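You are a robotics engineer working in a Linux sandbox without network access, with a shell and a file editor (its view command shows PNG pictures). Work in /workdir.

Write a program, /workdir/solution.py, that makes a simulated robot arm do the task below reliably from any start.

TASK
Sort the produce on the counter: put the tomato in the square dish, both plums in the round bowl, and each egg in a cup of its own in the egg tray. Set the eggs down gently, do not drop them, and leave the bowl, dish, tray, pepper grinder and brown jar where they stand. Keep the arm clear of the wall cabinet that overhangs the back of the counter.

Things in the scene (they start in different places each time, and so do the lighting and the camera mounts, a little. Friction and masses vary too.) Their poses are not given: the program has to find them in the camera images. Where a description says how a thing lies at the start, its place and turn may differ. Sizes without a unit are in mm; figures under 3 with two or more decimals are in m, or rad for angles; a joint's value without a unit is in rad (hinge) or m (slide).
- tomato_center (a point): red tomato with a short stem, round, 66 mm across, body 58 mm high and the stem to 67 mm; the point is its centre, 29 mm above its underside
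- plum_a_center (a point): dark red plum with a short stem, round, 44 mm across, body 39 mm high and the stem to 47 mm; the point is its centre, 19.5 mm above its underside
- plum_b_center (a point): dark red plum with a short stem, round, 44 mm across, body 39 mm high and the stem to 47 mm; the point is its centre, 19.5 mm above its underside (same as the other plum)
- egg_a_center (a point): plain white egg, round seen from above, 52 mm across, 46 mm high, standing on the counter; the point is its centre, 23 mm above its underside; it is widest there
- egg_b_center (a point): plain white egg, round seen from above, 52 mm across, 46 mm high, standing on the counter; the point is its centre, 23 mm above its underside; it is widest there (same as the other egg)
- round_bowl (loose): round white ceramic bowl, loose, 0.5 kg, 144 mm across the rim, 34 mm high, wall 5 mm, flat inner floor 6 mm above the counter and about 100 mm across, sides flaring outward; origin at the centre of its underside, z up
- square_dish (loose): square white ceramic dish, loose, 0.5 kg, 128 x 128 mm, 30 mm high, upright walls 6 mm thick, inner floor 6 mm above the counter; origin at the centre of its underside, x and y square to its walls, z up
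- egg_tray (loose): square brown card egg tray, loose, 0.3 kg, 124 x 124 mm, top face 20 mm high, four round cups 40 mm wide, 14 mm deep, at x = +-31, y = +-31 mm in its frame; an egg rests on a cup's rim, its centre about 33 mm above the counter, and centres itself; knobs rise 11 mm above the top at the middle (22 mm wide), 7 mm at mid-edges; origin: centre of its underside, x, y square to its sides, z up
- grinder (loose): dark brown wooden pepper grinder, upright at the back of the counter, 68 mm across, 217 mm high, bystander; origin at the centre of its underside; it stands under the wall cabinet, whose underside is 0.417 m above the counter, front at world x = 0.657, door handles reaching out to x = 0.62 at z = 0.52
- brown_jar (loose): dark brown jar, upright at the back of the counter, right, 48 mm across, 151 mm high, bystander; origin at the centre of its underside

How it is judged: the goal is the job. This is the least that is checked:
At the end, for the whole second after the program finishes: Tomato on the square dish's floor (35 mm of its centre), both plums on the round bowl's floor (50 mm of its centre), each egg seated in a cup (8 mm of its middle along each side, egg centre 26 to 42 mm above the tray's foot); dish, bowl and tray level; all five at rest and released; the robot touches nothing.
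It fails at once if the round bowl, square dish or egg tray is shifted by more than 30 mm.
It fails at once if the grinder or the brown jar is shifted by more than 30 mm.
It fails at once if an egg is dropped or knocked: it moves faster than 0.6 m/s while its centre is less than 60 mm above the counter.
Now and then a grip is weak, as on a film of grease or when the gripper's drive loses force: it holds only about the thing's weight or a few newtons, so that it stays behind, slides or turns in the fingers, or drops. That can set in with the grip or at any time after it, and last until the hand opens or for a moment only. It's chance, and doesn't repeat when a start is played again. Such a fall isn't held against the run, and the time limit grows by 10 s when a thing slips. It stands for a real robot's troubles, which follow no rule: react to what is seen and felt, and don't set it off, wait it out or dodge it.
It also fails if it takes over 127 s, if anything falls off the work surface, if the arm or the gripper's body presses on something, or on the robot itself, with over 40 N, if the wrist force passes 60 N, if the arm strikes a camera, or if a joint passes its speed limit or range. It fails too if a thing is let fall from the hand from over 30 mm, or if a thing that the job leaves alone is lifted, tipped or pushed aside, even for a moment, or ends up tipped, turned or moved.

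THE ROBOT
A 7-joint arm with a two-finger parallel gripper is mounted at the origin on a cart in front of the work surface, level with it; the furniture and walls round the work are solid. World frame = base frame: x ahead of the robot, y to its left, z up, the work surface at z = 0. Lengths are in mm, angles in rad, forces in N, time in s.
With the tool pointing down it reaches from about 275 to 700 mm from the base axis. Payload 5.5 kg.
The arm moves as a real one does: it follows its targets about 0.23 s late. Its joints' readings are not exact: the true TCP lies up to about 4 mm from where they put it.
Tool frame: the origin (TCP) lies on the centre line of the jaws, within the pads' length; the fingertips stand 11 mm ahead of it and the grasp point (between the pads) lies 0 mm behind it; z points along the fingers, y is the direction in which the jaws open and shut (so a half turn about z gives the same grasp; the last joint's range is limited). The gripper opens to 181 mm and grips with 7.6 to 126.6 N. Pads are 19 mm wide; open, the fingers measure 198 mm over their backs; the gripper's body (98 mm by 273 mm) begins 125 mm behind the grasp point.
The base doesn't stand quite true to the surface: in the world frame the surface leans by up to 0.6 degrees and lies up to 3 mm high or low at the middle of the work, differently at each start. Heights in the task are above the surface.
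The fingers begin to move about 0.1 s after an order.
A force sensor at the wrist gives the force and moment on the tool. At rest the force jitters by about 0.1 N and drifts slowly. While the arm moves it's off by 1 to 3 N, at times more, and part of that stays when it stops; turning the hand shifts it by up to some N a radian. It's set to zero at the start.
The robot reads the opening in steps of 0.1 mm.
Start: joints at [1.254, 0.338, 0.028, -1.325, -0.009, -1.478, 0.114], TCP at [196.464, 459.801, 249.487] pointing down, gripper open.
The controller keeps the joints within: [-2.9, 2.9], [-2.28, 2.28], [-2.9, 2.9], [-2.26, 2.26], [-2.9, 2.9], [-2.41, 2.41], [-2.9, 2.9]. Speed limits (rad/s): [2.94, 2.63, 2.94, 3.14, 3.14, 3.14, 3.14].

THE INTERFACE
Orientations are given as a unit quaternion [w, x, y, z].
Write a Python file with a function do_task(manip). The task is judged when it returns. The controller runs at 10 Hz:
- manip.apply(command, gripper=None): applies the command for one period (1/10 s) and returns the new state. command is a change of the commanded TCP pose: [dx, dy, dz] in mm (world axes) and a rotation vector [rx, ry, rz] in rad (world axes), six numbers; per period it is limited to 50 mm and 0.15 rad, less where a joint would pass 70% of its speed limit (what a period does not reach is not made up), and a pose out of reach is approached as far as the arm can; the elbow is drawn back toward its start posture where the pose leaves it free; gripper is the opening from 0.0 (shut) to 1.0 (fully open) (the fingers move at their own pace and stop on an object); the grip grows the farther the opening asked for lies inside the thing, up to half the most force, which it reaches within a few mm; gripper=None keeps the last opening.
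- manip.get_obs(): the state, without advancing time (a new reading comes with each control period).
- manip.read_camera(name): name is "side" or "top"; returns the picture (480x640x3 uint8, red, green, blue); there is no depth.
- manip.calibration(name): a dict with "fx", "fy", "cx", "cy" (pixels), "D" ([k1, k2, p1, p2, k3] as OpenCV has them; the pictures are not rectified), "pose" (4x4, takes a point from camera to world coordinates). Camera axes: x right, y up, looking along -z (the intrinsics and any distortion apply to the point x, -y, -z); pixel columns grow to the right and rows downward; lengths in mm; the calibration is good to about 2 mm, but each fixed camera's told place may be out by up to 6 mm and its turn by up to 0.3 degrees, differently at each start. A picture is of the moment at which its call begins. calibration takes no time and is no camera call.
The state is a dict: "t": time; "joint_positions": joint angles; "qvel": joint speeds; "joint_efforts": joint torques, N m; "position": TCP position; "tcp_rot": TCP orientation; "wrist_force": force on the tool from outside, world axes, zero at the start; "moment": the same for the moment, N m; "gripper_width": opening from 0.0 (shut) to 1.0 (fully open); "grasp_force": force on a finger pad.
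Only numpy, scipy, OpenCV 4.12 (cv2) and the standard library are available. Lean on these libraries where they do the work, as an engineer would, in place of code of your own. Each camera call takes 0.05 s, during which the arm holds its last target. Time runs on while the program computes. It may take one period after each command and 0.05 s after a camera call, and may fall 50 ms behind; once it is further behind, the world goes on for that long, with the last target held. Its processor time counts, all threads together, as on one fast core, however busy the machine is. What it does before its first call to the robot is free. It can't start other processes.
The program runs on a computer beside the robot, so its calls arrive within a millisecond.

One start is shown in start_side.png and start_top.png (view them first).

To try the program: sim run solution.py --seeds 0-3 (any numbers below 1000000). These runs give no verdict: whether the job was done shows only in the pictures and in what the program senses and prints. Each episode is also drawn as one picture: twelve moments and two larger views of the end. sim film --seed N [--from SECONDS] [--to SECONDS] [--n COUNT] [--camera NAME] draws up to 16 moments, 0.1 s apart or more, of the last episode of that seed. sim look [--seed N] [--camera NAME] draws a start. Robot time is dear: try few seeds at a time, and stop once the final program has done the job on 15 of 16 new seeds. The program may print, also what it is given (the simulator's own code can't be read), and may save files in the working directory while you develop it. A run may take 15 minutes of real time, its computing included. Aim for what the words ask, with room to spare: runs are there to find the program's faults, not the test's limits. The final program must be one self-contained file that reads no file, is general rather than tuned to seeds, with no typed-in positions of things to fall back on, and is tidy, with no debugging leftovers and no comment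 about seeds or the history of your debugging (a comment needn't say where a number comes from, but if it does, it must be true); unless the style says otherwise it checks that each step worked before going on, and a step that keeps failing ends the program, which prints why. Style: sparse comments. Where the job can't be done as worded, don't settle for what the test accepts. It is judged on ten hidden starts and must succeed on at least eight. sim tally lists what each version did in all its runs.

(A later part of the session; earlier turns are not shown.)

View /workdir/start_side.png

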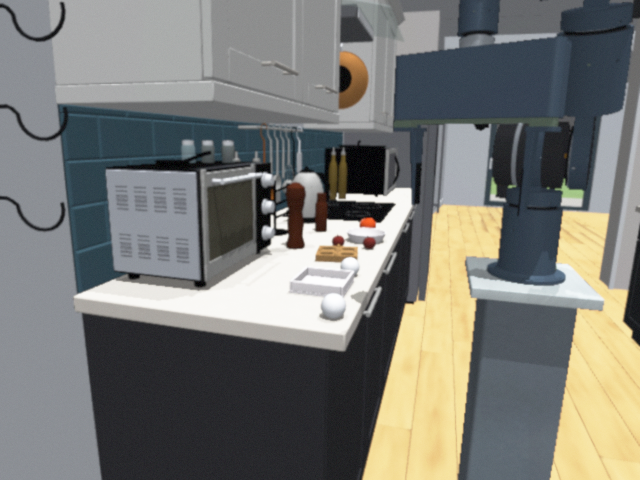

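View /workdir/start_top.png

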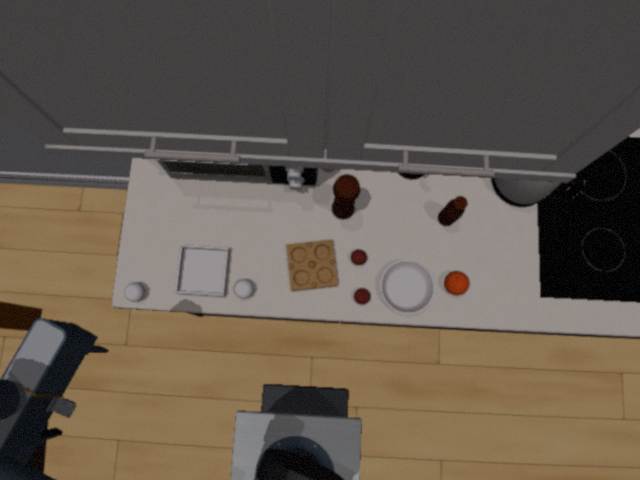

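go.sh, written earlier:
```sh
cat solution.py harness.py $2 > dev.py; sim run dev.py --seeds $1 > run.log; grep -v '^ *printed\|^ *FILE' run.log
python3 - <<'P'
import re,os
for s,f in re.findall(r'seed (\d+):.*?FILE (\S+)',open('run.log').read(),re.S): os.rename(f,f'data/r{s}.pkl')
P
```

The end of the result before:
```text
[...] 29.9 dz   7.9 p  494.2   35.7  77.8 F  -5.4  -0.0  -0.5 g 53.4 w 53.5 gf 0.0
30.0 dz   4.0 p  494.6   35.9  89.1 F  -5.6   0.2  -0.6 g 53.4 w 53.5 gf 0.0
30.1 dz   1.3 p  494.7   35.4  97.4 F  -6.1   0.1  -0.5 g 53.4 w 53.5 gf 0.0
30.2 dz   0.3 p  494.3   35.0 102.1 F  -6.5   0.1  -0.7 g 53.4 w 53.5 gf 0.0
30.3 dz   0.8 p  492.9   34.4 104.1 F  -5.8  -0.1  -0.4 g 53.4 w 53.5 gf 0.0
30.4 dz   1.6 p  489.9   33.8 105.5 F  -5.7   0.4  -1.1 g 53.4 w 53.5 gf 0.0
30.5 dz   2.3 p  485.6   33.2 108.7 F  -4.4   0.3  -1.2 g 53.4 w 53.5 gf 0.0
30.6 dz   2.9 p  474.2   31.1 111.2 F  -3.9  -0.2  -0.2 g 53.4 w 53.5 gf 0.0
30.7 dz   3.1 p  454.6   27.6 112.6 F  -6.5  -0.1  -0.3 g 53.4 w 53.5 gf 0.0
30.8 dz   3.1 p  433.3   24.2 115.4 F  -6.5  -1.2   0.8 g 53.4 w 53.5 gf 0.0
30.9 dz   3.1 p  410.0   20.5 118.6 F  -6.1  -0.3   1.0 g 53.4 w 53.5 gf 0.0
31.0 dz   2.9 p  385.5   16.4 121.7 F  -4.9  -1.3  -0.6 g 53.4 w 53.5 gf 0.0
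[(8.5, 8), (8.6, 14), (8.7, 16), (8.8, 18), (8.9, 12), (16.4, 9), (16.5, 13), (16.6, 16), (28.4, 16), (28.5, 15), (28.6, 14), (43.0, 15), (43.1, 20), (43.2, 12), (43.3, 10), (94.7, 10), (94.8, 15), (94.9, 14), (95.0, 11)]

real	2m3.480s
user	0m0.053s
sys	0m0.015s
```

```bash
cd /workdir; cat > ends.py <<'E'
import pickle,sys
from solution import *
from common import proj
def wrist(L):
    Q=np.array([o['joint_positions'] for c,g,o in L]);P=np.array([o['position'] for c,g,o in L])
    r=Rotation.identity(len(Q));F=[]
    for i,sg in enumerate((1,1,1,-1,1,-1,1)): r=r*Rotation.from_euler('zy'[i%2],sg*Q[:,i:i+1]);F.append(r)
    W=P-F[6].apply([0,0,445]);ax=F[4].apply([0,1,0])[:,0]
    ext=W[:,0]+np.maximum(150*ax,-12*ax)+58*np.sqrt(1-ax**2)
    return 'wrist x max %.0f at t=%.1f'%(ext.max(),L[ext.argmax()][2]['t']),(np.array([2.9,2.28,2.9,2.26,2.9,2.41,2.9])-abs(Q).max(0)).round(2)
T=[]
for s in sys.argv[1:]:
    d=pickle.load(open(f'data/r{s}.pkl','rb'));cam=Camera(d['cal']);v0=View(cam,[d['views'][0][1]]);v=View(cam,[d['views'][-1][1]])
    print(s,*wrist(d['log']))
    tr=v0.tray();di=v0.dish();bo=v0.bowl(di);K=3
    a=cv2.resize(np.clip(v.image*200,0,255).astype('u1'),None,fx=K,fy=K,interpolation=cv2.INTER_CUBIC)
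    px=lambda p:np.round((((p-PLAN_ORIGIN)/CELL+.5)*K-.5)[...,::-1]).astype(int)
    vis=PLAN[...,0]<640
    for f in v.eggs(vis)+v.red_fruit(vis):
        for p in px(f.xy+RADIUS[f.kind]*directions(16)): cv2.circle(a,tuple(p),1,(0,200,0),-1)
    for p in px(cam.slide(tr.world(CUPS),33,20)): cv2.circle(a,tuple(p),2,(0,0,255),-1)
    t=np.hstack([cv2.getRectSubPix(a,(230,230),tuple(px(t.xy).astype(float))) for t in (tr,di,bo)]);cv2.putText(t,s,(2,14),0,.5,(255,0,0),2);T.append(t)
if len(T)%2:T.append(T[0]*0)
cv2.imwrite('m.png',np.vstack([np.hstack(T[i:i+2]) for i in range(0,len(T),2)])[...,::-1])
E
python3 ends.py 0 1 2 3; python3 plot.py 2 21 23 25.5 29 | cut -c1-90; python3 plot.py 1 65.5 69.5 79.5 82| cut -c1-90
```

View /workdir/m.png

```text
0 wrist x max 603 at t=12.5 [1.44 1.45 2.15 0.17 2.17 0.93 1.57]
1 wrist x max 599 at t=14.8 [1.64 1.43 2.25 0.15 2.24 0.93 0.8 ]
2 wrist x max 602 at t=14.7 [1.64 1.35 2.39 0.18 2.35 0.93 1.63]
3 wrist x max 601 at t=15.2 [1.64 1.43 2.32 0.15 2.31 0.93 1.7 ]

21.0 dz  -8.9 p  552.4  150.8  69.8 F  -0.2  -0.4   0.6 g 88.0 w 88.0 gf 0.0
21.1 dz  -8.1 p  552.2  150.7  61.0 F  -1.0  -0.6   0.5 g 88.0 w 88.0 gf 0.0
21.2 dz  -6.7 p  552.1  150.7  52.3 F  -1.3  -0.4   0.3 g 88.0 w 88.0 gf 0.0
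21.3 dz  -4.4 p  551.9  150.6  44.5 F  -0.9   0.0  -0.1 g 88.0 w 88.0 gf 0.0
21.4 dz  -2.2 p  551.7  150.6  38.0 F  -0.7  -1.1  -0.5 g 88.0 w 88.0 gf 0.0
21.5 dz  -0.7 p  551.7  150.5  33.4 F  -0.5  -0.9  -0.1 g 88.0 w 88.0 gf 0.0
21.6 dz   0.0 p  551.8  150.6  30.8 F  -1.1  -1.0  -0.3 g 88.0 w 88.0 gf 0.0
21.7 dz   0.0 p  551.9  150.6  29.6 F  -0.9  -1.0   0.3 g 88.0 w 88.0 gf 0.0
21.8 dz   0.0 p  551.9  150.6  29.1 F  -0.8  -1.1   0.0 g 88.0 w 88.0 gf 0.0
21.9 dz   0.0 p  551.6  150.5  28.6 F  -0.7  -1.2   0.3 g 88.0 w 88.0 gf 0.0
22.0 dz   0.0 p  551.2  150.3  28.3 F  -0.5  -1.3   0.2 g 84.0 w 88.0 gf 0.0
22.1 dz   0.0 p  550.7  150.2  27.9 F  -0.6  -1.2   0.1 g 80.0 w 84.5 gf 0.0
22.2 dz   0.0 p  550.3  150.0  27.6 F  -0.6  -0.9   0.3 g 76.0 w 80.6 gf 0.0
22.3 dz   0.0 p  549.9  149.8  27.3 F  -0.6  -0.8   0.2 g 72.0 w 76.7 gf 0.0
22.4 dz   0.0 p  549.5  149.7  27.1 F  -0.6  -1.2   0.4 g 68.0 w 72.6 gf 0.0
22.5 dz   0.0 p  549.4  149.7  27.0 F  -1.1  -1.2  -0.1 g 67.0 w 68.6 gf 0.0
22.6 dz   0.0 p  550.7  150.2  27.6 F  -0.7  -1.4   0.2 g 66.0 w 67.1 gf 0.0
22.7 dz   0.0 p  551.4  150.4  28.0 F  -0.9  -1.0   0.2 g 65.0 w 66.1 gf 0.0
22.8 dz   0.0 p  551.7  150.6  28.1 F  -1.1  -0.8   0.2 g 64.0 w 65.1 gf 0.2
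22.9 dz   0.0 p  551.9  150.7  28.2 F  -1.2  -0.8   0.2 g 63.0 w 64.1 gf 0.2

25.5 dz   0.1 p  543.0  274.1  78.3 F  -1.2  -1.0  -0.1 g 62.0 w 62.3 gf 11.4
25.6 dz   0.1 p  541.5  291.5  78.2 F  -0.9  -0.2  -0.6 g 62.0 w 62.3 gf 11.4
25.7 dz   0.0 p  540.4  305.5  78.0 F  -1.1  -0.4  -0.2 g 62.0 w 62.3 gf 11.4
25.8 dz   0.0 p  539.6  315.1  77.9 F  -0.9  -0.1  -0.7 g 62.0 w 62.3 gf 11.4
25.9 dz  -0.4 p  539.3  320.6  78.0 F  -0.6  -0.8  -1.1 g 62.0 w 62.3 gf 11.4
26.0 dz  -1.2 p  539.3  323.2  78.2 F  -0.6  -0.7  -0.6 g 62.0 w 62.3 gf 11.4
26.1 dz  -2.4 p  539.5  324.3  78.0 F  -0.6  -1.1  -0.5 g 62.0 w 62.3 gf 11.4
26.2 dz  -3.7 p  538.9  324.5  76.9 F  -0.8  -1.0  -0.5 g 62.0 w 62.3 gf 11.4
26.3 dz  -4.5 p  538.9  325.2  75.2 F  -1.5  -1.5  -0.9 g 62.0 w 62.3 gf 11.4
26.4 dz  -4.9 p  541.1  327.9  73.0 F  -0.2  -0.6  -0.2 g 62.0 w 62.3 gf 11.4
26.5 dz  -4.9 p  541.0  328.9  68.6 F  -0.7  -1.0  -0.6 g 62.0 w 62.3 gf 11.4
26.6 dz  -4.9 p  539.3  328.8  62.7 F  -0.7  -0.7  -0.9 g 62.0 w 62.3 gf 11.4
26.7 dz  -4.5 p  538.9  328.2  57.5 F  -0.8  -0.9  -1.1 g 62.0 w 62.3 gf 11.4
26.8 dz  -3.7 p  539.3  326.7  52.8 F  -1.3  -1.5  -0.2 g 62.0 w 62.3 gf 11.4
26.9 dz  -2.4 p  539.5  325.9  48.5 F  -1.0  -1.0  -1.0 g 62.0 w 62.3 gf 11.4
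27.0 dz  -1.2 p  539.5  325.6  44.9 F  -1.1  -0.5  -1.2 g 62.0 w 62.3 gf 11.4
27.1 dz  -0.4 p  539.6  325.4  42.4 F  -0.9  -0.9  -1.1 g 62.0 w 62.3 gf 11.4
27.2 dz   0.0 p  539.7  325.3  41.0 F  -0.5  -1.0  -1.1 g 62.0 w 62.3 gf 11.4
27.3 dz   0.0 p  539.8  325.2  40.3 F  -0.7  -1.1  -0.7 g 62.0 w 62.3 gf 11.4
27.4 dz  -0.5 p  539.5  325.6  40.0 F  -1.1  -0.9  -0.7 g 62.0 w 62.3 gf 11.4
27.5 dz  -0.5 p  539.5  325.7  39.6 F  -1.0  -1.0  -0.6 g 62.0 w 62.3 gf 11.4
27.6 dz  -0.5 p  539.4  325.8  39.2 F  -1.0  -1.2  -0.7 g 62.0 w 62.3 gf 11.4
27.7 dz  -0.5 p  539.3  325.8  38.6 F  -0.7  -0.9  -0.5 g 62.0 w 62.3 gf 11.4
27.8 dz  -0.5 p  539.2  325.8  38.1 F  -0.8  -1.2  -0.6 g 62.0 w 62.3 gf 11.4
27.9 dz  -0.5 p  539.2  325.8  37.5 F  -0.9  -0.9  -0.4 g 62.0 w 62.3 gf 11.4
28.0 dz  -0.5 p  539.2  325.8  37.0 F  -0.6  -0.9  -0.6 g 62.0 w 62.3 gf 11.4
28.1 dz  -0.5 p  539.2  325.8  36.6 F  -1.1  -0.7   2.6 g 62.0 w 62.3 gf 11.4
28.2 dz   2.2 p  539.4  325.9  36.4 F  -1.3  -0.6   6.4 g 62.0 w 62.3 gf 11.4
28.3 dz   0.0 p  539.3  325.9  36.4 F  -1.4  -0.8   6.3 g 62.3 w 62.3 gf 11.4
28.4 dz   0.0 p  539.3  325.9  36.4 F  -1.1  -0.8   5.8 g 67.6 w 62.4 gf 6.6
28.5 dz   0.0 p  539.2  326.0  36.4 F  -0.5  -0.8   0.1 g 72.8 w 66.8 gf 0.1
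28.6 dz   0.0 p  539.2  326.0  36.4 F  -0.6  -0.8   0.2 g 78.0 w 72.0 gf 0.0
28.7 dz   0.0 p  539.1  326.0  36.4 F  -0.5  -1.0   0.2 g 78.0 w 77.1 gf 0.0
28.8 dz   0.0 p  539.1  325.9  36.4 F   0.1  -0.6   0.4 g 78.0 w 77.9 gf 0.0
28.9 dz   0.0 p  538.6  325.5  36.4 F  -0.7  -0.7   0.1 g 78.0 w 78.0 gf 0.0
[(7.9, 9), (8.0, 10), (8.1, 13), (8.2, 8), (16.7, 7), (16.8, 8), (16.9, 8), (36.3, 9), (36

65.6 dz  -6.6 p  545.9 -124.4  51.9 F  -6.1   0.2  -0.5 g 74.0 w 74.0 gf 0.0
65.7 dz  -4.4 p  545.7 -124.3  44.1 F  -5.9   1.1  -0.7 g 74.0 w 74.0 gf 0.0
65.8 dz  -2.2 p  545.6 -124.2  37.7 F  -6.2  -0.1  -0.9 g 74.0 w 74.0 gf 0.0
65.9 dz  -0.7 p  545.5 -124.1  33.2 F  -6.6  -0.1  -1.0 g 74.0 w 74.0 gf 0.0
66.0 dz   0.0 p  545.6 -124.1  30.6 F  -6.6  -0.6  -0.5 g 74.0 w 74.0 gf 0.0
66.1 dz   0.0 p  545.8 -124.1  29.4 F  -6.5  -0.2  -0.5 g 74.0 w 74.0 gf 0.0
66.2 dz   0.0 p  546.0 -124.1  29.0 F  -6.5  -0.1  -0.4 g 74.0 w 74.0 gf 0.0
66.3 dz   0.0 p  546.0 -124.1  28.7 F  -6.4   0.0  -0.4 g 70.0 w 74.0 gf 0.0
66.4 dz   0.0 p  545.9 -124.1  28.5 F  -6.4  -0.0  -0.4 g 66.0 w 70.5 gf 0.0
66.5 dz   0.0 p  545.9 -124.0  28.4 F  -6.5  -0.1  -0.4 g 62.0 w 66.6 gf 0.0
66.6 dz   0.0 p  545.9 -124.0  28.3 F  -6.4   0.1  -0.2 g 58.0 w 62.7 gf 0.0
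66.7 dz   0.0 p  545.8 -123.9  28.2 F  -6.5  -0.0  -0.4 g 54.0 w 58.6 gf 0.0
66.8 dz   0.0 p  545.8 -123.9  28.2 F  -6.5   0.1  -0.5 g 53.0 w 54.6 gf 0.0
66.9 dz   0.0 p  545.8 -123.9  28.2 F  -6.4   0.1  -0.5 g 52.0 w 53.2 gf 0.0
67.0 dz   0.0 p  545.8 -123.8  28.1 F  -6.5   0.0  -0.5 g 51.0 w 52.1 gf 0.0
67.1 dz   0.0 p  545.8 -123.8  28.1 F  -6.6   0.0  -0.4 g 50.0 w 51.1 gf 0.0
67.2 dz   0.0 p  545.8 -123.7  28.1 F  -6.5   0.1   0.0 g 49.0 w 50.1 gf 1.6
67.3 dz   0.0 p  545.8 -123.8  28.1 F  -6.7  -0.1   1.0 g 48.0 w 49.4 gf 16.2
67.4 dz   0.0 p  545.8 -123.8  28.1 F  -7.0  -0.4   1.7 g 48.2 w 49.0 gf 40.6
67.5 dz   0.0 p  545.8 -123.7  28.0 F  -6.6   0.0  -0.4 g 48.2 w 48.9 gf 16.5
67.6 dz   0.0 p  545.9 -123.6  28.0 F  -6.8   0.0  -0.5 g 48.2 w 49.3 gf 1.4
67.7 dz   0.7 p  545.9 -123.5  28.0 F  -6.6   0.0  -0.4 g 48.2 w 49.4 gf 0.7
67.8 dz   2.0 p  545.9 -123.6  28.0 F  -6.6   0.0  -0.5 g 48.2 w 49.4 gf 0.7
67.9 dz   4.1 p  545.9 -123.7  28.0 F  -6.5  -0.0  -0.2 g 48.2 w 49.4 gf 0.7
68.0 dz   6.1 p  544.0 -123.7  28.1 F  -6.6  -0.0  -0.7 g 48.2 w 49.4 gf 0.7
68.1 dz   7.5 p  540.7 -123.1  30.5 F  -6.7  -0.2  -0.9 g 48.2 w 49.4 gf 0.7
68.2 dz   8.2 p  541.3 -123.1  37.3 F  -6.3   0.3  -0.5 g 48.2 w 49.4 gf 0.7
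68.3 dz   7.5 p  544.2 -123.5  46.5 F  -5.5  -0.6  -1.3 g 48.2 w 48.5 gf 0.0
68.4 dz   0.0 p  545.7 -123.6  54.9 F  -6.1   0.2  -1.0 g 48.5 w 48.3 gf 0.0
68.5 dz   0.0 p  546.5 -123.7  60.4 F  -6.3   0.1  -0.2 g 52.4 w 48.5 gf 0.0
68.6 dz   0.0 p  546.2 -123.8  62.6 F  -6.6  -0.1  -0.1 g 56.2 w 51.8 gf 0.0
68.7 dz   0.0 p  545.8 -123.8  63.0 F  -6.6  -0.2  -0.5 g 60.0 w 55.6 gf 0.0
68.8 dz   0.0 p  545.6 -123.6  63.2 F  -6.7  -0.1  -0.7 g 60.0 w 59.4 gf 0.0
68.9 dz   0.0 p  545.6 -123.7  63.5 F  -6.7   0.0  -0.5 g 60.0 w 60.0 gf 0.0
69.0 dz   0.0 p  545.6 -124.1  63.9 F  -6.7  -0.0  -0.6 g 60.0 w 60.0 gf 0.0
69.1 dz   1.2 p  545.6 -124.2  64.2 F  -6.5  -0.2  -0.5 g 60.0 w 60.0 gf 0.0
69.2 dz   3.6 p  545.2 -124.2  64.5 F  -7.1   0.1  -0.8 g 60.0 w 60.0 gf 0.0
69.3 dz   7.2 p  545.3 -124.3  66.2 F  -6.5  -0.2  -1.0 g 60.0 w 60.0 gf 0.0
69.4 dz   9.5 p  545.3 -124.3  70.2 F  -6.7  -0.4  -1.4 g 60.0 w 60.0 gf 0.0
69.5 dz   9.5 p  545.4 -124.4  76.8 F  -7.1   0.3  -1.6 g 60.0 w 60.0 gf 0.0

79.6 dz  -4.0 p  565.0 -245.4  58.8 F  -6.7   0.3  -0.9 g 48.1 w 48.9 gf 32.4
79.7 dz  -3.3 p  564.7 -245.5  54.5 F  -6.0   0.1  -0.6 g 48.1 w 48.9 gf 32.4
79.8 dz  -2.2 p  564.5 -245.5  50.5 F  -6.4  -0.3  -0.9 g 48.1 w 48.9 gf 32.4
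79.9 dz  -1.1 p  564.3 -245.5  47.3 F  -6.4  -0.1  -0.6 g 48.1 w 48.9 gf 32.4
80.0 dz  -0.4 p  564.3 -245.5  45.0 F  -6.7  -0.2  -0.9 g 48.1 w 48.9 gf 32.4
80.1 dz   0.0 p  564.4 -245.2  43.7 F  -6.6   0.2  -0.7 g 48.1 w 48.9 gf 32.4
80.2 dz  -0.5 p  564.5 -245.2  43.0 F  -6.5   0.4  -0.9 g 48.1 w 48.9 gf 32.4
80.3 dz  -0.5 p  564.6 -245.1  42.7 F  -6.5   0.3  -0.8 g 48.1 w 48.9 gf 32.4
80.4 dz  -0.5 p  564.6 -245.0  42.2 F  -6.2   0.4  -0.8 g 48.1 w 48.9 gf 32.4
80.5 dz  -0.5 p  564.6 -245.0  41.6 F  -6.2  -0.1  -0.5 g 48.1 w 48.9 gf 32.4
80.6 dz  -0.5 p  564.8 -245.0  41.1 F  -6.2  -0.7   1.4 g 48.1 w 48.9 gf 32.4
80.7 dz   1.9 p  564.9 -245.1  40.8 F  -6.0  -1.3   2.9 g 48.1 w 48.9 gf 32.5
80.8 dz   0.0 p  564.9 -245.1  40.8 F  -6.3  -1.8   3.2 g 48.9 w 48.9 gf 32.5
80.9 dz   0.0 p  565.0 -245.0  40.8 F  -6.2  -2.2   2.9 g 52.9 w 49.2 gf 15.7
81.0 dz   0.0 p  565.1 -244.7  40.7 F  -6.7  -0.2  -0.5 g 56.9 w 52.4 gf 0.1
81.1 dz   0.0 p  565.2 -244.5  40.6 F  -6.4   0.4  -0.7 g 60.9 w 56.3 gf 0.0
81.2 dz   0.0 p  565.1 -245.0  40.7 F  -6.6  -0.1  -0.6 g 60.9 w 60.3 gf 0.0
81.3 dz   0.0 p  564.5 -245.0  40.6 F  -6.6  -0.2  -0.4 g 60.9 w 60.9 gf 0.0
81.4 dz   0.0 p  564.3 -245.0  40.5 F  -6.6  -0.0  -0.5 g 60.9 w 60.9 gf 0.0
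81.5 dz   1.4 p  564.1 -245.0  40.5 F  -6.6   0.0  -0.6 g 60.9 w 60.9 gf 0.0
81.6 dz   4.1 p  563.5 -244.8  40.6 F  -6.4   0.1  -0.7 g 60.9 w 60.9 gf 0.0
81.7 dz   8.2 p  562.3 -244.4  42.2 F  -6.5   0.2  -0.9 g 60.9 w 60.9 gf 0.0
81.8 dz  12.3 p  559.7 -243.3  45.5 F  -6.8   0.5  -1.8 g 60.9 w 60.9 gf 0.0
81.9 dz  13.7 p  560.0 -243.4  53.8 F  -6.5   1.5  -1.9 g 60.9 w 60.9 gf 0.0
82.0 dz  12.3 p  562.6 -244.5  66.4 F  -6.4   0.8  -1.3 g 60.9 w 60.9 gf 0.0
[(8.5, 8), (8.6, 14), (8.7, 16), (8.8, 18), (8.9, 12), (16.4, 9), (16.5, 13), (16.6, 16),
```

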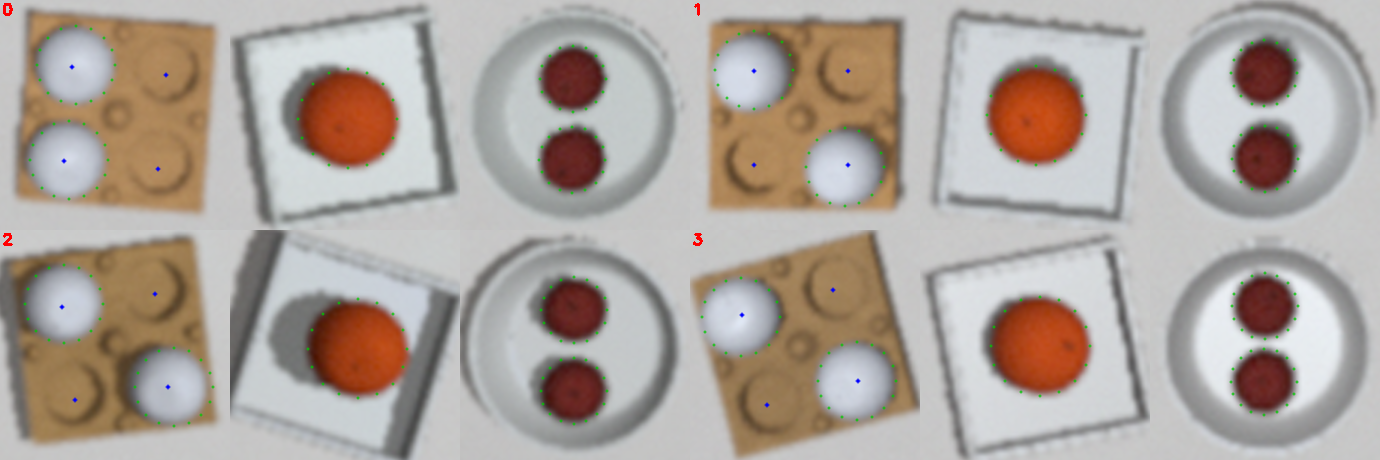

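```bash
cd /workdir; python3 - <<'E'
s=open('solution.py').read()
def rep(a,b):
    global s
    assert s.count(a)==1,a
    s=s.replace(a,b)
rep('''        grad, normals = gradient(self.redness), directions(48)
''','')
rep('''                xy = polish(lambda p: -outward_slope(grad, p[:2] + p[2] * normals, normals).mean(),
                            np.append(guess, radius - 2), [1, 1, 1])[:2]
''','''                xy = disc_centre(self.redness, guess, radius)
''')
rep('''class Camera:''','''def disc_centre(field, guess, radius):
    grad, normals = gradient(field), directions(48)
    return polish(lambda p: -outward_slope(grad, p[:2] + p[2] * normals, normals).mean(),
                  np.append(guess, radius - 2), [1, 1, 1])[:2]


class Camera:''')
rep('''                found.append(Thing("egg", self.egg_centre(guess)))
''','''                on_tray = self.brown[abs(norm(PLAN - guess) - radius - 3) < 2].mean() > 0.5
                xy = disc_centre(-self.warmth, guess, radius) if on_tray else self.egg_centre(guess)
                found.append(Thing("egg", xy))
''')
rep("left, 30 mm off the","left, clear of the"); rep("housing + 30","housing + 40")
rep('"tomato": -4','"tomato": -2')
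rep("SQUEEZE = 1.2\n","SQUEEZE = 1.2\nHOLD_FORCE = 12.0\n")
rep('''        self.opening = OPENING
''','''        self.opening = OPENING
        self.holding = False
''')
rep('''        self.position, self.rotation = position, rotation
''','''        self.position, self.rotation = position, rotation
        if self.holding and self.state["grasp_force"] < HOLD_FORCE:
            # Close up on an item that turns or slides in the fingers.
            self.opening = min(self.opening, self.width - (3 if self.is_empty() else SQUEEZE))
''')
rep('''                self.wait(3)
                return abs(self.width - diameter + 2) < 8 and not self.is_empty()
''','''                self.wait(3)
                self.holding = abs(self.width - diameter + 4) < 8 and self.state["grasp_force"] > 4
                return self.holding
''')
rep('''False if nothing of that size is between them''','''False unless something of that size is held firmly''')
rep('''< 0.2 and self.width < self.opening + 0.5''','< 0.1')
rep('''    def release(self, opening):
''','''    def release(self, opening):
        self.holding = False
''')
rep("def touch_down(self, lowest, stop=None)","def touch_down(self, highest, lowest, stop=None)")
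rep('"""Creep down until something is felt; returns the height of the touch, or None."""','"""Feel downward, slowest between the heights where a touch is due; returns its height, or None."""')
rep('''            self.step(with_z(self.pose, self.pose[2] - CREEP / 10))''','''            speed = CREEP if self.pose[2] <= highest else 2.2 * CREEP
            self.step(with_z(self.pose, self.pose[2] - speed / 10))''')
rep("arm.touch_down(tip_drop - 14)","arm.touch_down(tip_drop + 12, tip_drop - 14)")
a=s.index("        route[:, 2] = self.scene.skyline");b=s.index("        arm.release(diameter + 2 * min")
s=s[:a]+'''        cruise = self.scene.skyline(route, item) + 15 + hang
        seat = self.scene.rest_height(move.drop[:2]) + hang
        for pose, z, speed in ((move.pick, cruise, 90), (move.drop, cruise, 200), (move.drop, seat + 12, 70)):
            while not arm.follow(self.scene.route(arm.pose, with_z(pose, z)), speed, arm.is_empty):
                arm.wait(3)
                if arm.is_empty():
                    arm.release(diameter + 8)
                    return "it slipped from the fingers"
        arm.settle(3)
        touch = arm.touch_down(seat + 4, seat - 7, arm.is_empty)
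'''+s[b:]
open('solution.py','w').write(s)
E
time bash go.sh 4-11; python3 ends.py 4 5 6 7 8 9 10 11
```

View /workdir/m.png

```text
seed 4: ran (102.48 s, 1.53 s of it while the program computed)
  peaks (forces smoothed over 0.04 s; joint_speed as a share of its limit): {'wrist_N': 19.52, 'joint_speed': 0.39}
      8.9 cal [590. 300.] [-7.1 -3.8] 4.3
     16.3 cal [ 620. -390.] [-15.5   3.4] 6.1
     16.3 tomato [517.1  99.8  27.   -0.5   0. ] -> [472.5 284.4  33.   -0.7   0. ] room 48 20 c 2 w 62.0 F 36 touch 0.2 err [ 0.  -0.1] 
     31.3 egg [457.7 443.2  26.    1.3   0.1] -> [465.3 -76.7  37.3   1.3   0.1] room 76 10 c 19 w 49.0 F 34 touch 0.8 err [ 0.8 -0.1] 
    plum: the grip missed
     48.2 plum [ 575.8 -171.5   19.5    0.     0.4] -> [ 502.3 -307.3   25.5    0.     0.4] room 23 10 c 19 w 41.5 F 2 err [-64.4 107.3] 
     57.3 plum [ 575.8 -172.8   19.5    0.     0.4] -> [ 502.3 -307.3   25.5    0.     0.4] room 24 10 c 19 w 41.1 F 36 touch 0.3 err [2.2 2.1] 
     71.8 plum [ 437.6 -199.9   19.5    0.     0.2] -> [ 554.3 -307.3   25.5    0.     0.2] room 39 8 c 27 w 41.1 F 38 touch -0.5 err [3.4 1.3] 
     86.4 egg [ 513.4 -438.8   26.    -0.4    0.2] -> [543.1 -36.1  36.   -0.4   0.1] room 24 9 c 21 w 49.3 F 12 touch 4.2 err [-1.  -0.9] 
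    All five are seen in their places.
seed 5: ran (101.62 s, 1.32 s of it while the program computed)
  peaks (forces smoothed over 0.04 s; joint_speed as a share of its limit): {'wrist_N': 20.13, 'joint_speed': 0.44}
      9.0 cal [580. 200.] [-4.4 -4.1] 2.7
     17.4 cal [ 620. -260.] [-9.6  0.8] -0.8
     17.4 tomato [ 490.3 -461.9   27.     0.5    0.1] -> [496.4  30.8  33.    0.5   0.1] room 56 20 c 3 w 63.0 F 33 touch -0.2 err [-0.4  0.5] 
     33.0 egg [ 465.2 -106.6   26.     0.     0.3] -> [485.5 351.5  36.6   0.    0.3] room 41 9 c 19 w 49.8 F 27 touch 4.2 err [-0.1  1.5] 
     48.4 plum [459.5 204.9  19.5   0.    0.3] -> [ 474.1 -295.    25.5    0.     0.3] room 23 10 c 19 w 41.6 F 23 touch -0.1 err [4.5 1.4] 
     65.2 egg [ 569.9 -159.9   26.     0.1    0.2] -> [547.5 289.5  37.1   0.1   0.2] room 46 9 c 21 w 49.2 F 36 touch -0.2 err [-0.8  0.6] 
     81.5 plum [494.9 466.6  19.5   0.    0.2] -> [ 526.1 -295.    25.5    0.     0.2] room 54 8 c 31 w 41.9 F 30 touch -1.3 err [3.9 0.8] 
    All five are seen in their places.
seed 6: ran (93.68 s, 1.28 s of it while the program computed)
  peaks (forces smoothed over 0.04 s; joint_speed as a share of its limit): {'wrist_N': 18.26, 'joint_speed': 0.62}
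      4.3 RESYNC [ 0.9 -1.3  0.4]
      6.9 RESYNC [-0.7  2.1 -0. ]
      9.5 cal [620. 300.] [-3.2 -4.2] 4.8
     16.7 cal [ 580. -210.] [-2.7 -0.2] 4.2
     16.7 tomato [ 477.9 -470.6   27.     0.5    0.1] -> [494.3 281.9  33.    0.5   0.1] room 42 21 c 2 w 63.8 F 29 touch 1.9 err [1.2 0.6] 
     37.5 RESYNC [-0.6 -0.3  0. ]
     32.7 egg [526.8 440.5  26.    0.    0.3] -> [ 502.9 -356.9   36.7    0.     0.3] room 62 10 c 19 w 49.5 F 22 touch 0.9 err [ 0.6 -1.1] 
     51.4 plum [ 554.7 -123.5   19.5    0.     0.2] -> [454.2 -21.8  25.5   0.    0.3] room 22 9 c 19 w 40.9 F 33 touch 0.3 err [ 0.4 -1.2] 
     65.2 plum [472.3 105.9  19.5   0.    0. ] -> [506.2 -21.8  25.5   0.    0. ] room 25 8 c 22 w 41.6 F 23 touch -0.5 err [-0.1 -1.9] 
     78.8 egg [ 480.  -196.1   26.    -0.1    0.2] -> [ 564.9 -294.9   37.5   -0.1    0.2] room 32 9 c 21 w 48.8 F 30 touch 0.5 err [ 1.7 -2.1] 
    All five are seen in their places.
seed 7: ran (97.07 s, 1.27 s of it while the program computed)
  peaks (forces smoothed over 0.04 s; joint_speed as a share of its limit): {'wrist_N': 17.97, 'joint_speed': 0.45}
      8.2 cal [600. 320.] [-2.5 -3.3] 6.0
     16.9 cal [ 580. -400.] [-1.7  2. ] 0.6
     16.9 egg [ 456.9 -435.9   26.     1.3    0.1] -> [454.1 213.9  37.3   1.3   0.1] room 81 10 c 20 w 48.8 F 30 touch 1.5 err [0.8 0.7] 
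     33.7 tomato [469.4 400.3  27.    0.7   0.2] -> [ 530.  -279.1   33.     0.7    0.2] room 58 20 c 3 w 62.6 F 24 touch -0.2 err [0.1 0.5] 
     51.7 plum [ 524.6 -154.7   19.5    0.     0.3] -> [502.2 -31.2  25.5   0.    0.3] room 21 9 c 19 w 41.1 F 38 touch -0.7 err [1.8 0.1] 
     66.1 egg [449.7  99.2  26.   -0.4   0.1] -> [531.3 255.4  36.4  -0.4   0.1] room 45 9 c 20 w 49.8 F 29 touch 1.8 err [0.2 0.9] 
     80.5 plum [ 460.9 -126.1   19.5    0.4    0.1] -> [554.2 -31.2  25.5   0.    0.1] room 22 8 c 26 w 41.6 F 31 touch 0.0 err [0.5 1. ] 
    All five are seen in their places.
seed 8: ran (104.56 s, 1.41 s of it while the program computed)
  peaks (forces smoothed over 0.04 s; joint_speed as a share of its limit): {'wrist_N': 26.56, 'joint_speed': 0.44}
      4.2 RESYNC [ 0.9 -1.4  0.4]
      6.9 RESYNC [-0.6  2.2  0. ]
     10.3 cal [620. 300.] [-4.2 -4.5] 1.3
     17.9 cal [ 620. -360.] [-8.3 -3.2] 2.3
     17.9 tomato [ 486.6 -436.6   27.    -0.7    0.1] -> [499.5 300.1  33.   -0.7   0.1] room 64 21 c 3 w 63.1 F 36 touch -0.5 err [-1.3 -0.4] 
     35.1 plum [468.9 437.   19.5   0.    0. ] -> [517.8  21.9  25.5   0.    0. ] room 44 8 c 19 w 41.6 F 24 touch -1.0 err [0.  0.2] 
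    egg: the grip missed
     51.1 egg [ 486.  -143.1   26.    -0.3    0.1] -> [ 488.8 -296.9   36.    -0.3    0.1] room 22 9 c 18 w 49.1 F 3 err [ -2.8 152.8] 
     59.1 egg [ 486.  -144.1   26.    -0.3    0.1] -> [ 488.8 -296.9   36.    -0.3    0.1] room 21 9 c 18 w 48.9 F 15 touch -4.0 err [-2.7 -4.4] 
     73.1 plum [ 558.1 -100.8   19.5    0.     0.2] -> [465.8  21.9  25.5   0.    0.3] room 34 9 c 22 w 40.8 F 33 touch 0.2 err [-0.5 -1. ] 
     87.2 egg [525.8 165.1  26.    1.3   0.1] -> [ 501.5 -236.2   37.5    1.3    0.1] room 51 11 c 21 w 49.7 F 26 touch 5.7 err [-2.5 -4.1] 
    All five are seen in their places.
seed 9: ran (120.14 s, 1.64 s of it while the program computed)
  peaks (forces smoothed over 0.04 s; joint_speed as a share of its limit): {'wrist_N': 17.66, 'joint_speed': 0.43}
      9.7 cal [540. 400.] [ 5.6 -0.6] 0.1
     17.9 cal [ 610. -340.] [1.  2.7] 2.6
     17.9 egg [ 474.1 -413.7   26.     0.     0.2] -> [540.4 318.6  36.    0.    0.2] room 26 9 c 18 w 49.2 F 39 touch 3.0 err [0.5 0.6] 
    tomato: the grip missed
     33.7 tomato [443.6 458.3  27.   -0.8   0. ] -> [480.   29.9  33.   -0.8   0. ] room 85 22 c 2 w 62.1 F 2 err [-31.8 432.7] 
     43.0 tomato [448.2 462.6  27.   -0.8   0. ] -> [480.   29.9  33.   -0.8   0. ] room 89 22 c 2 w 62.7 F 28 touch -0.6 err [0.3 0.3] 
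     59.1 plum [ 444.7 -131.5   19.5    0.     0. ] -> [ 459.5 -281.4   25.5    0.     0. ] room 51 8 c 19 w 41.7 F 26 touch -0.0 err [1.6 1.2] 
     72.7 egg [ 533.4 -158.6   26.     0.1    0.1] -> [478.8 311.6  36.6   0.1   0.2] room 25 9 c 21 w 49.2 F 5 touch -3.2 err [-1.7  3.3] 
     89.3 plum [532.9 155.8  19.5   0.    0.1] -> [ 511.5 -281.4   25.5    0.     0.1] room 31 8 c 25 w 41.6 F 24 touch -0.5 err [2.5 1.2] 
    105.8 egg [539.7 324.7  36.    0.    0.2] -> [540.4 318.6  36.    0.    0.2] room 9 9 c 37 w 49.0 F 28 touch 3.4 err [-2.6  3.9] 
    All five are seen in their places.
seed 10: ran (93.22 s, 1.32 s of it while the program computed)
  peaks (forces smoothed over 0.04 s; joint_speed as a share of its limit): {'wrist_N': 18.49, 'joint_speed': 0.52}
      8.8 cal [620. 240.] [-2.2 -2.6] 4.2
     16.2 cal [ 590. -280.] [-5.6  4. ] 2.7
     16.2 tomato [ 504.2 -150.    27.    -0.8    0.1] -> [ 473.7 -337.3   33.    -0.8    0.1] room 26 22 c 2 w 63.9 F 30 touch 0.3 err [ 4.6 -3.7] 
     29.9 egg [ 444.7 -488.5   26.     0.1    0.1] -> [524.3  71.4  36.6   0.1   0.2] room 52 10 c 17 w 49.5 F 21 touch 2.1 err [-0.2 -0.3] 
     46.2 plum [ 586.9 -140.8   19.5    0.     0.2] -> [503.9 337.4  25.5   0.    0.3] room 46 9 c 19 w 41.5 F 23 touch 0.5 err [1.2 3.4] 
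     62.8 egg [499.7 162.9  26.    0.    0. ] -> [477.7  -2.8  36.    0.1   0. ] room 28 8 c 19 w 49.2 F 36 touch 1.3 err [ 1.3 -0.7] 
     76.4 plum [501.9 453.6  19.5  -0.7   0. ] -> [555.9 337.4  25.5   0.    0.1] room 23 8 c 25 w 40.9 F 32 touch -0.2 err [3.3 3.2] 
    All five are seen in their places.
seed 11: ran (98.82 s, 1.42 s of it while the program computed)
  peaks (forces smoothed over 0.04 s; joint_speed as a share of its limit): {'wrist_N': 20.73, 'joint_speed': 0.48}
      9.8 cal [600. 300.] [-11.9  -5.2] -1.9
     18.8 cal [ 550. -390.] [-13.4   0.6] 0.6
     18.8 tomato [483.2 139.   27.    0.7   0.1] -> [ 511.  -270.4   33.     0.7    0.1] room 52 21 c 3 w 61.8 F 29 touch 0.5 err [5.1 2.7] 
     35.0 plum [ 431.9 -132.7   19.5    0.     0. ] -> [510.1 304.1  25.5   0.    0. ] room 24 8 c 19 w 41.1 F 37 touch 0.8 err [1.7 1.5] 
     50.0 egg [515.7 464.7  26.    0.    0.2] -> [452.3 -46.1  36.    0.    0.2] room 56 9 c 18 w 49.9 F 31 touch 1.4 err [1.  0.9] 
     65.4 egg [ 563.3 -125.1   26.    -0.4    0.2] -> [514.3 -44.2  36.7   0.1   0.2] room 23 9 c 24 w 48.9 F 31 touch 6.3 err [0.4 0.9] 
     78.6 plum [ 514.3 -463.    19.5    0.     0.3] -> [458.1 304.1  25.5   0.    0.3] room 96 9 c 22 w 41.7 F 27 touch -0.7 err [0.4 0.7] 
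    All five are seen in their places.
seed 4 drawn, picture: /workdir/pics/film_37_4.png
seed 5 drawn, picture: /workdir/pics/film_37_5.png
seed 6 drawn, picture: /workdir/pics/film_37_6.png
seed 7 drawn, picture: /workdir/pics/film_37_7.png
seed 8 drawn, picture: /workdir/pics/film_37_8.png
seed 9 drawn, picture: /workdir/pics/film_37_9.png
seed 10 drawn, picture: /workdir/pics/film_37_10.png
seed 11 drawn, picture: /workdir/pics/film_37_11.png
8 run
4 wrist x max 594 at t=14.6 [1.58 1.52 2.23 0.16 2.33 0.93 1.46]
5 wrist x max 597 at t=14.2 [1.61 1.48 2.18 0.18 2.24 0.93 1.67]
6 wrist x max 589 at t=15.1 [1.64 1.5  2.27 0.14 2.16 0.93 1.67]
7 wrist x max 590 at t=13.8 [1.6  1.5  2.26 0.18 2.26 0.93 0.94]
8 wrist x max 594 at t=15.8 [1.64 1.48 2.27 0.14 2.33 0.93 1.17]
9 wrist x max 595 at t=15.4 [1.44 1.42 2.29 0.13 2.25 0.93 1.18]
10 wrist x max 593 at t=13.8 [1.64 1.41 2.25 0.17 2.19 0.93 1.36]
11 wrist x max 588 at t=15.4 [1.61 1.45 2.25 0.16 2.18 0.93 1.51]

real	5m53.386s
user	0m0.042s
sys	0m0.014s
```

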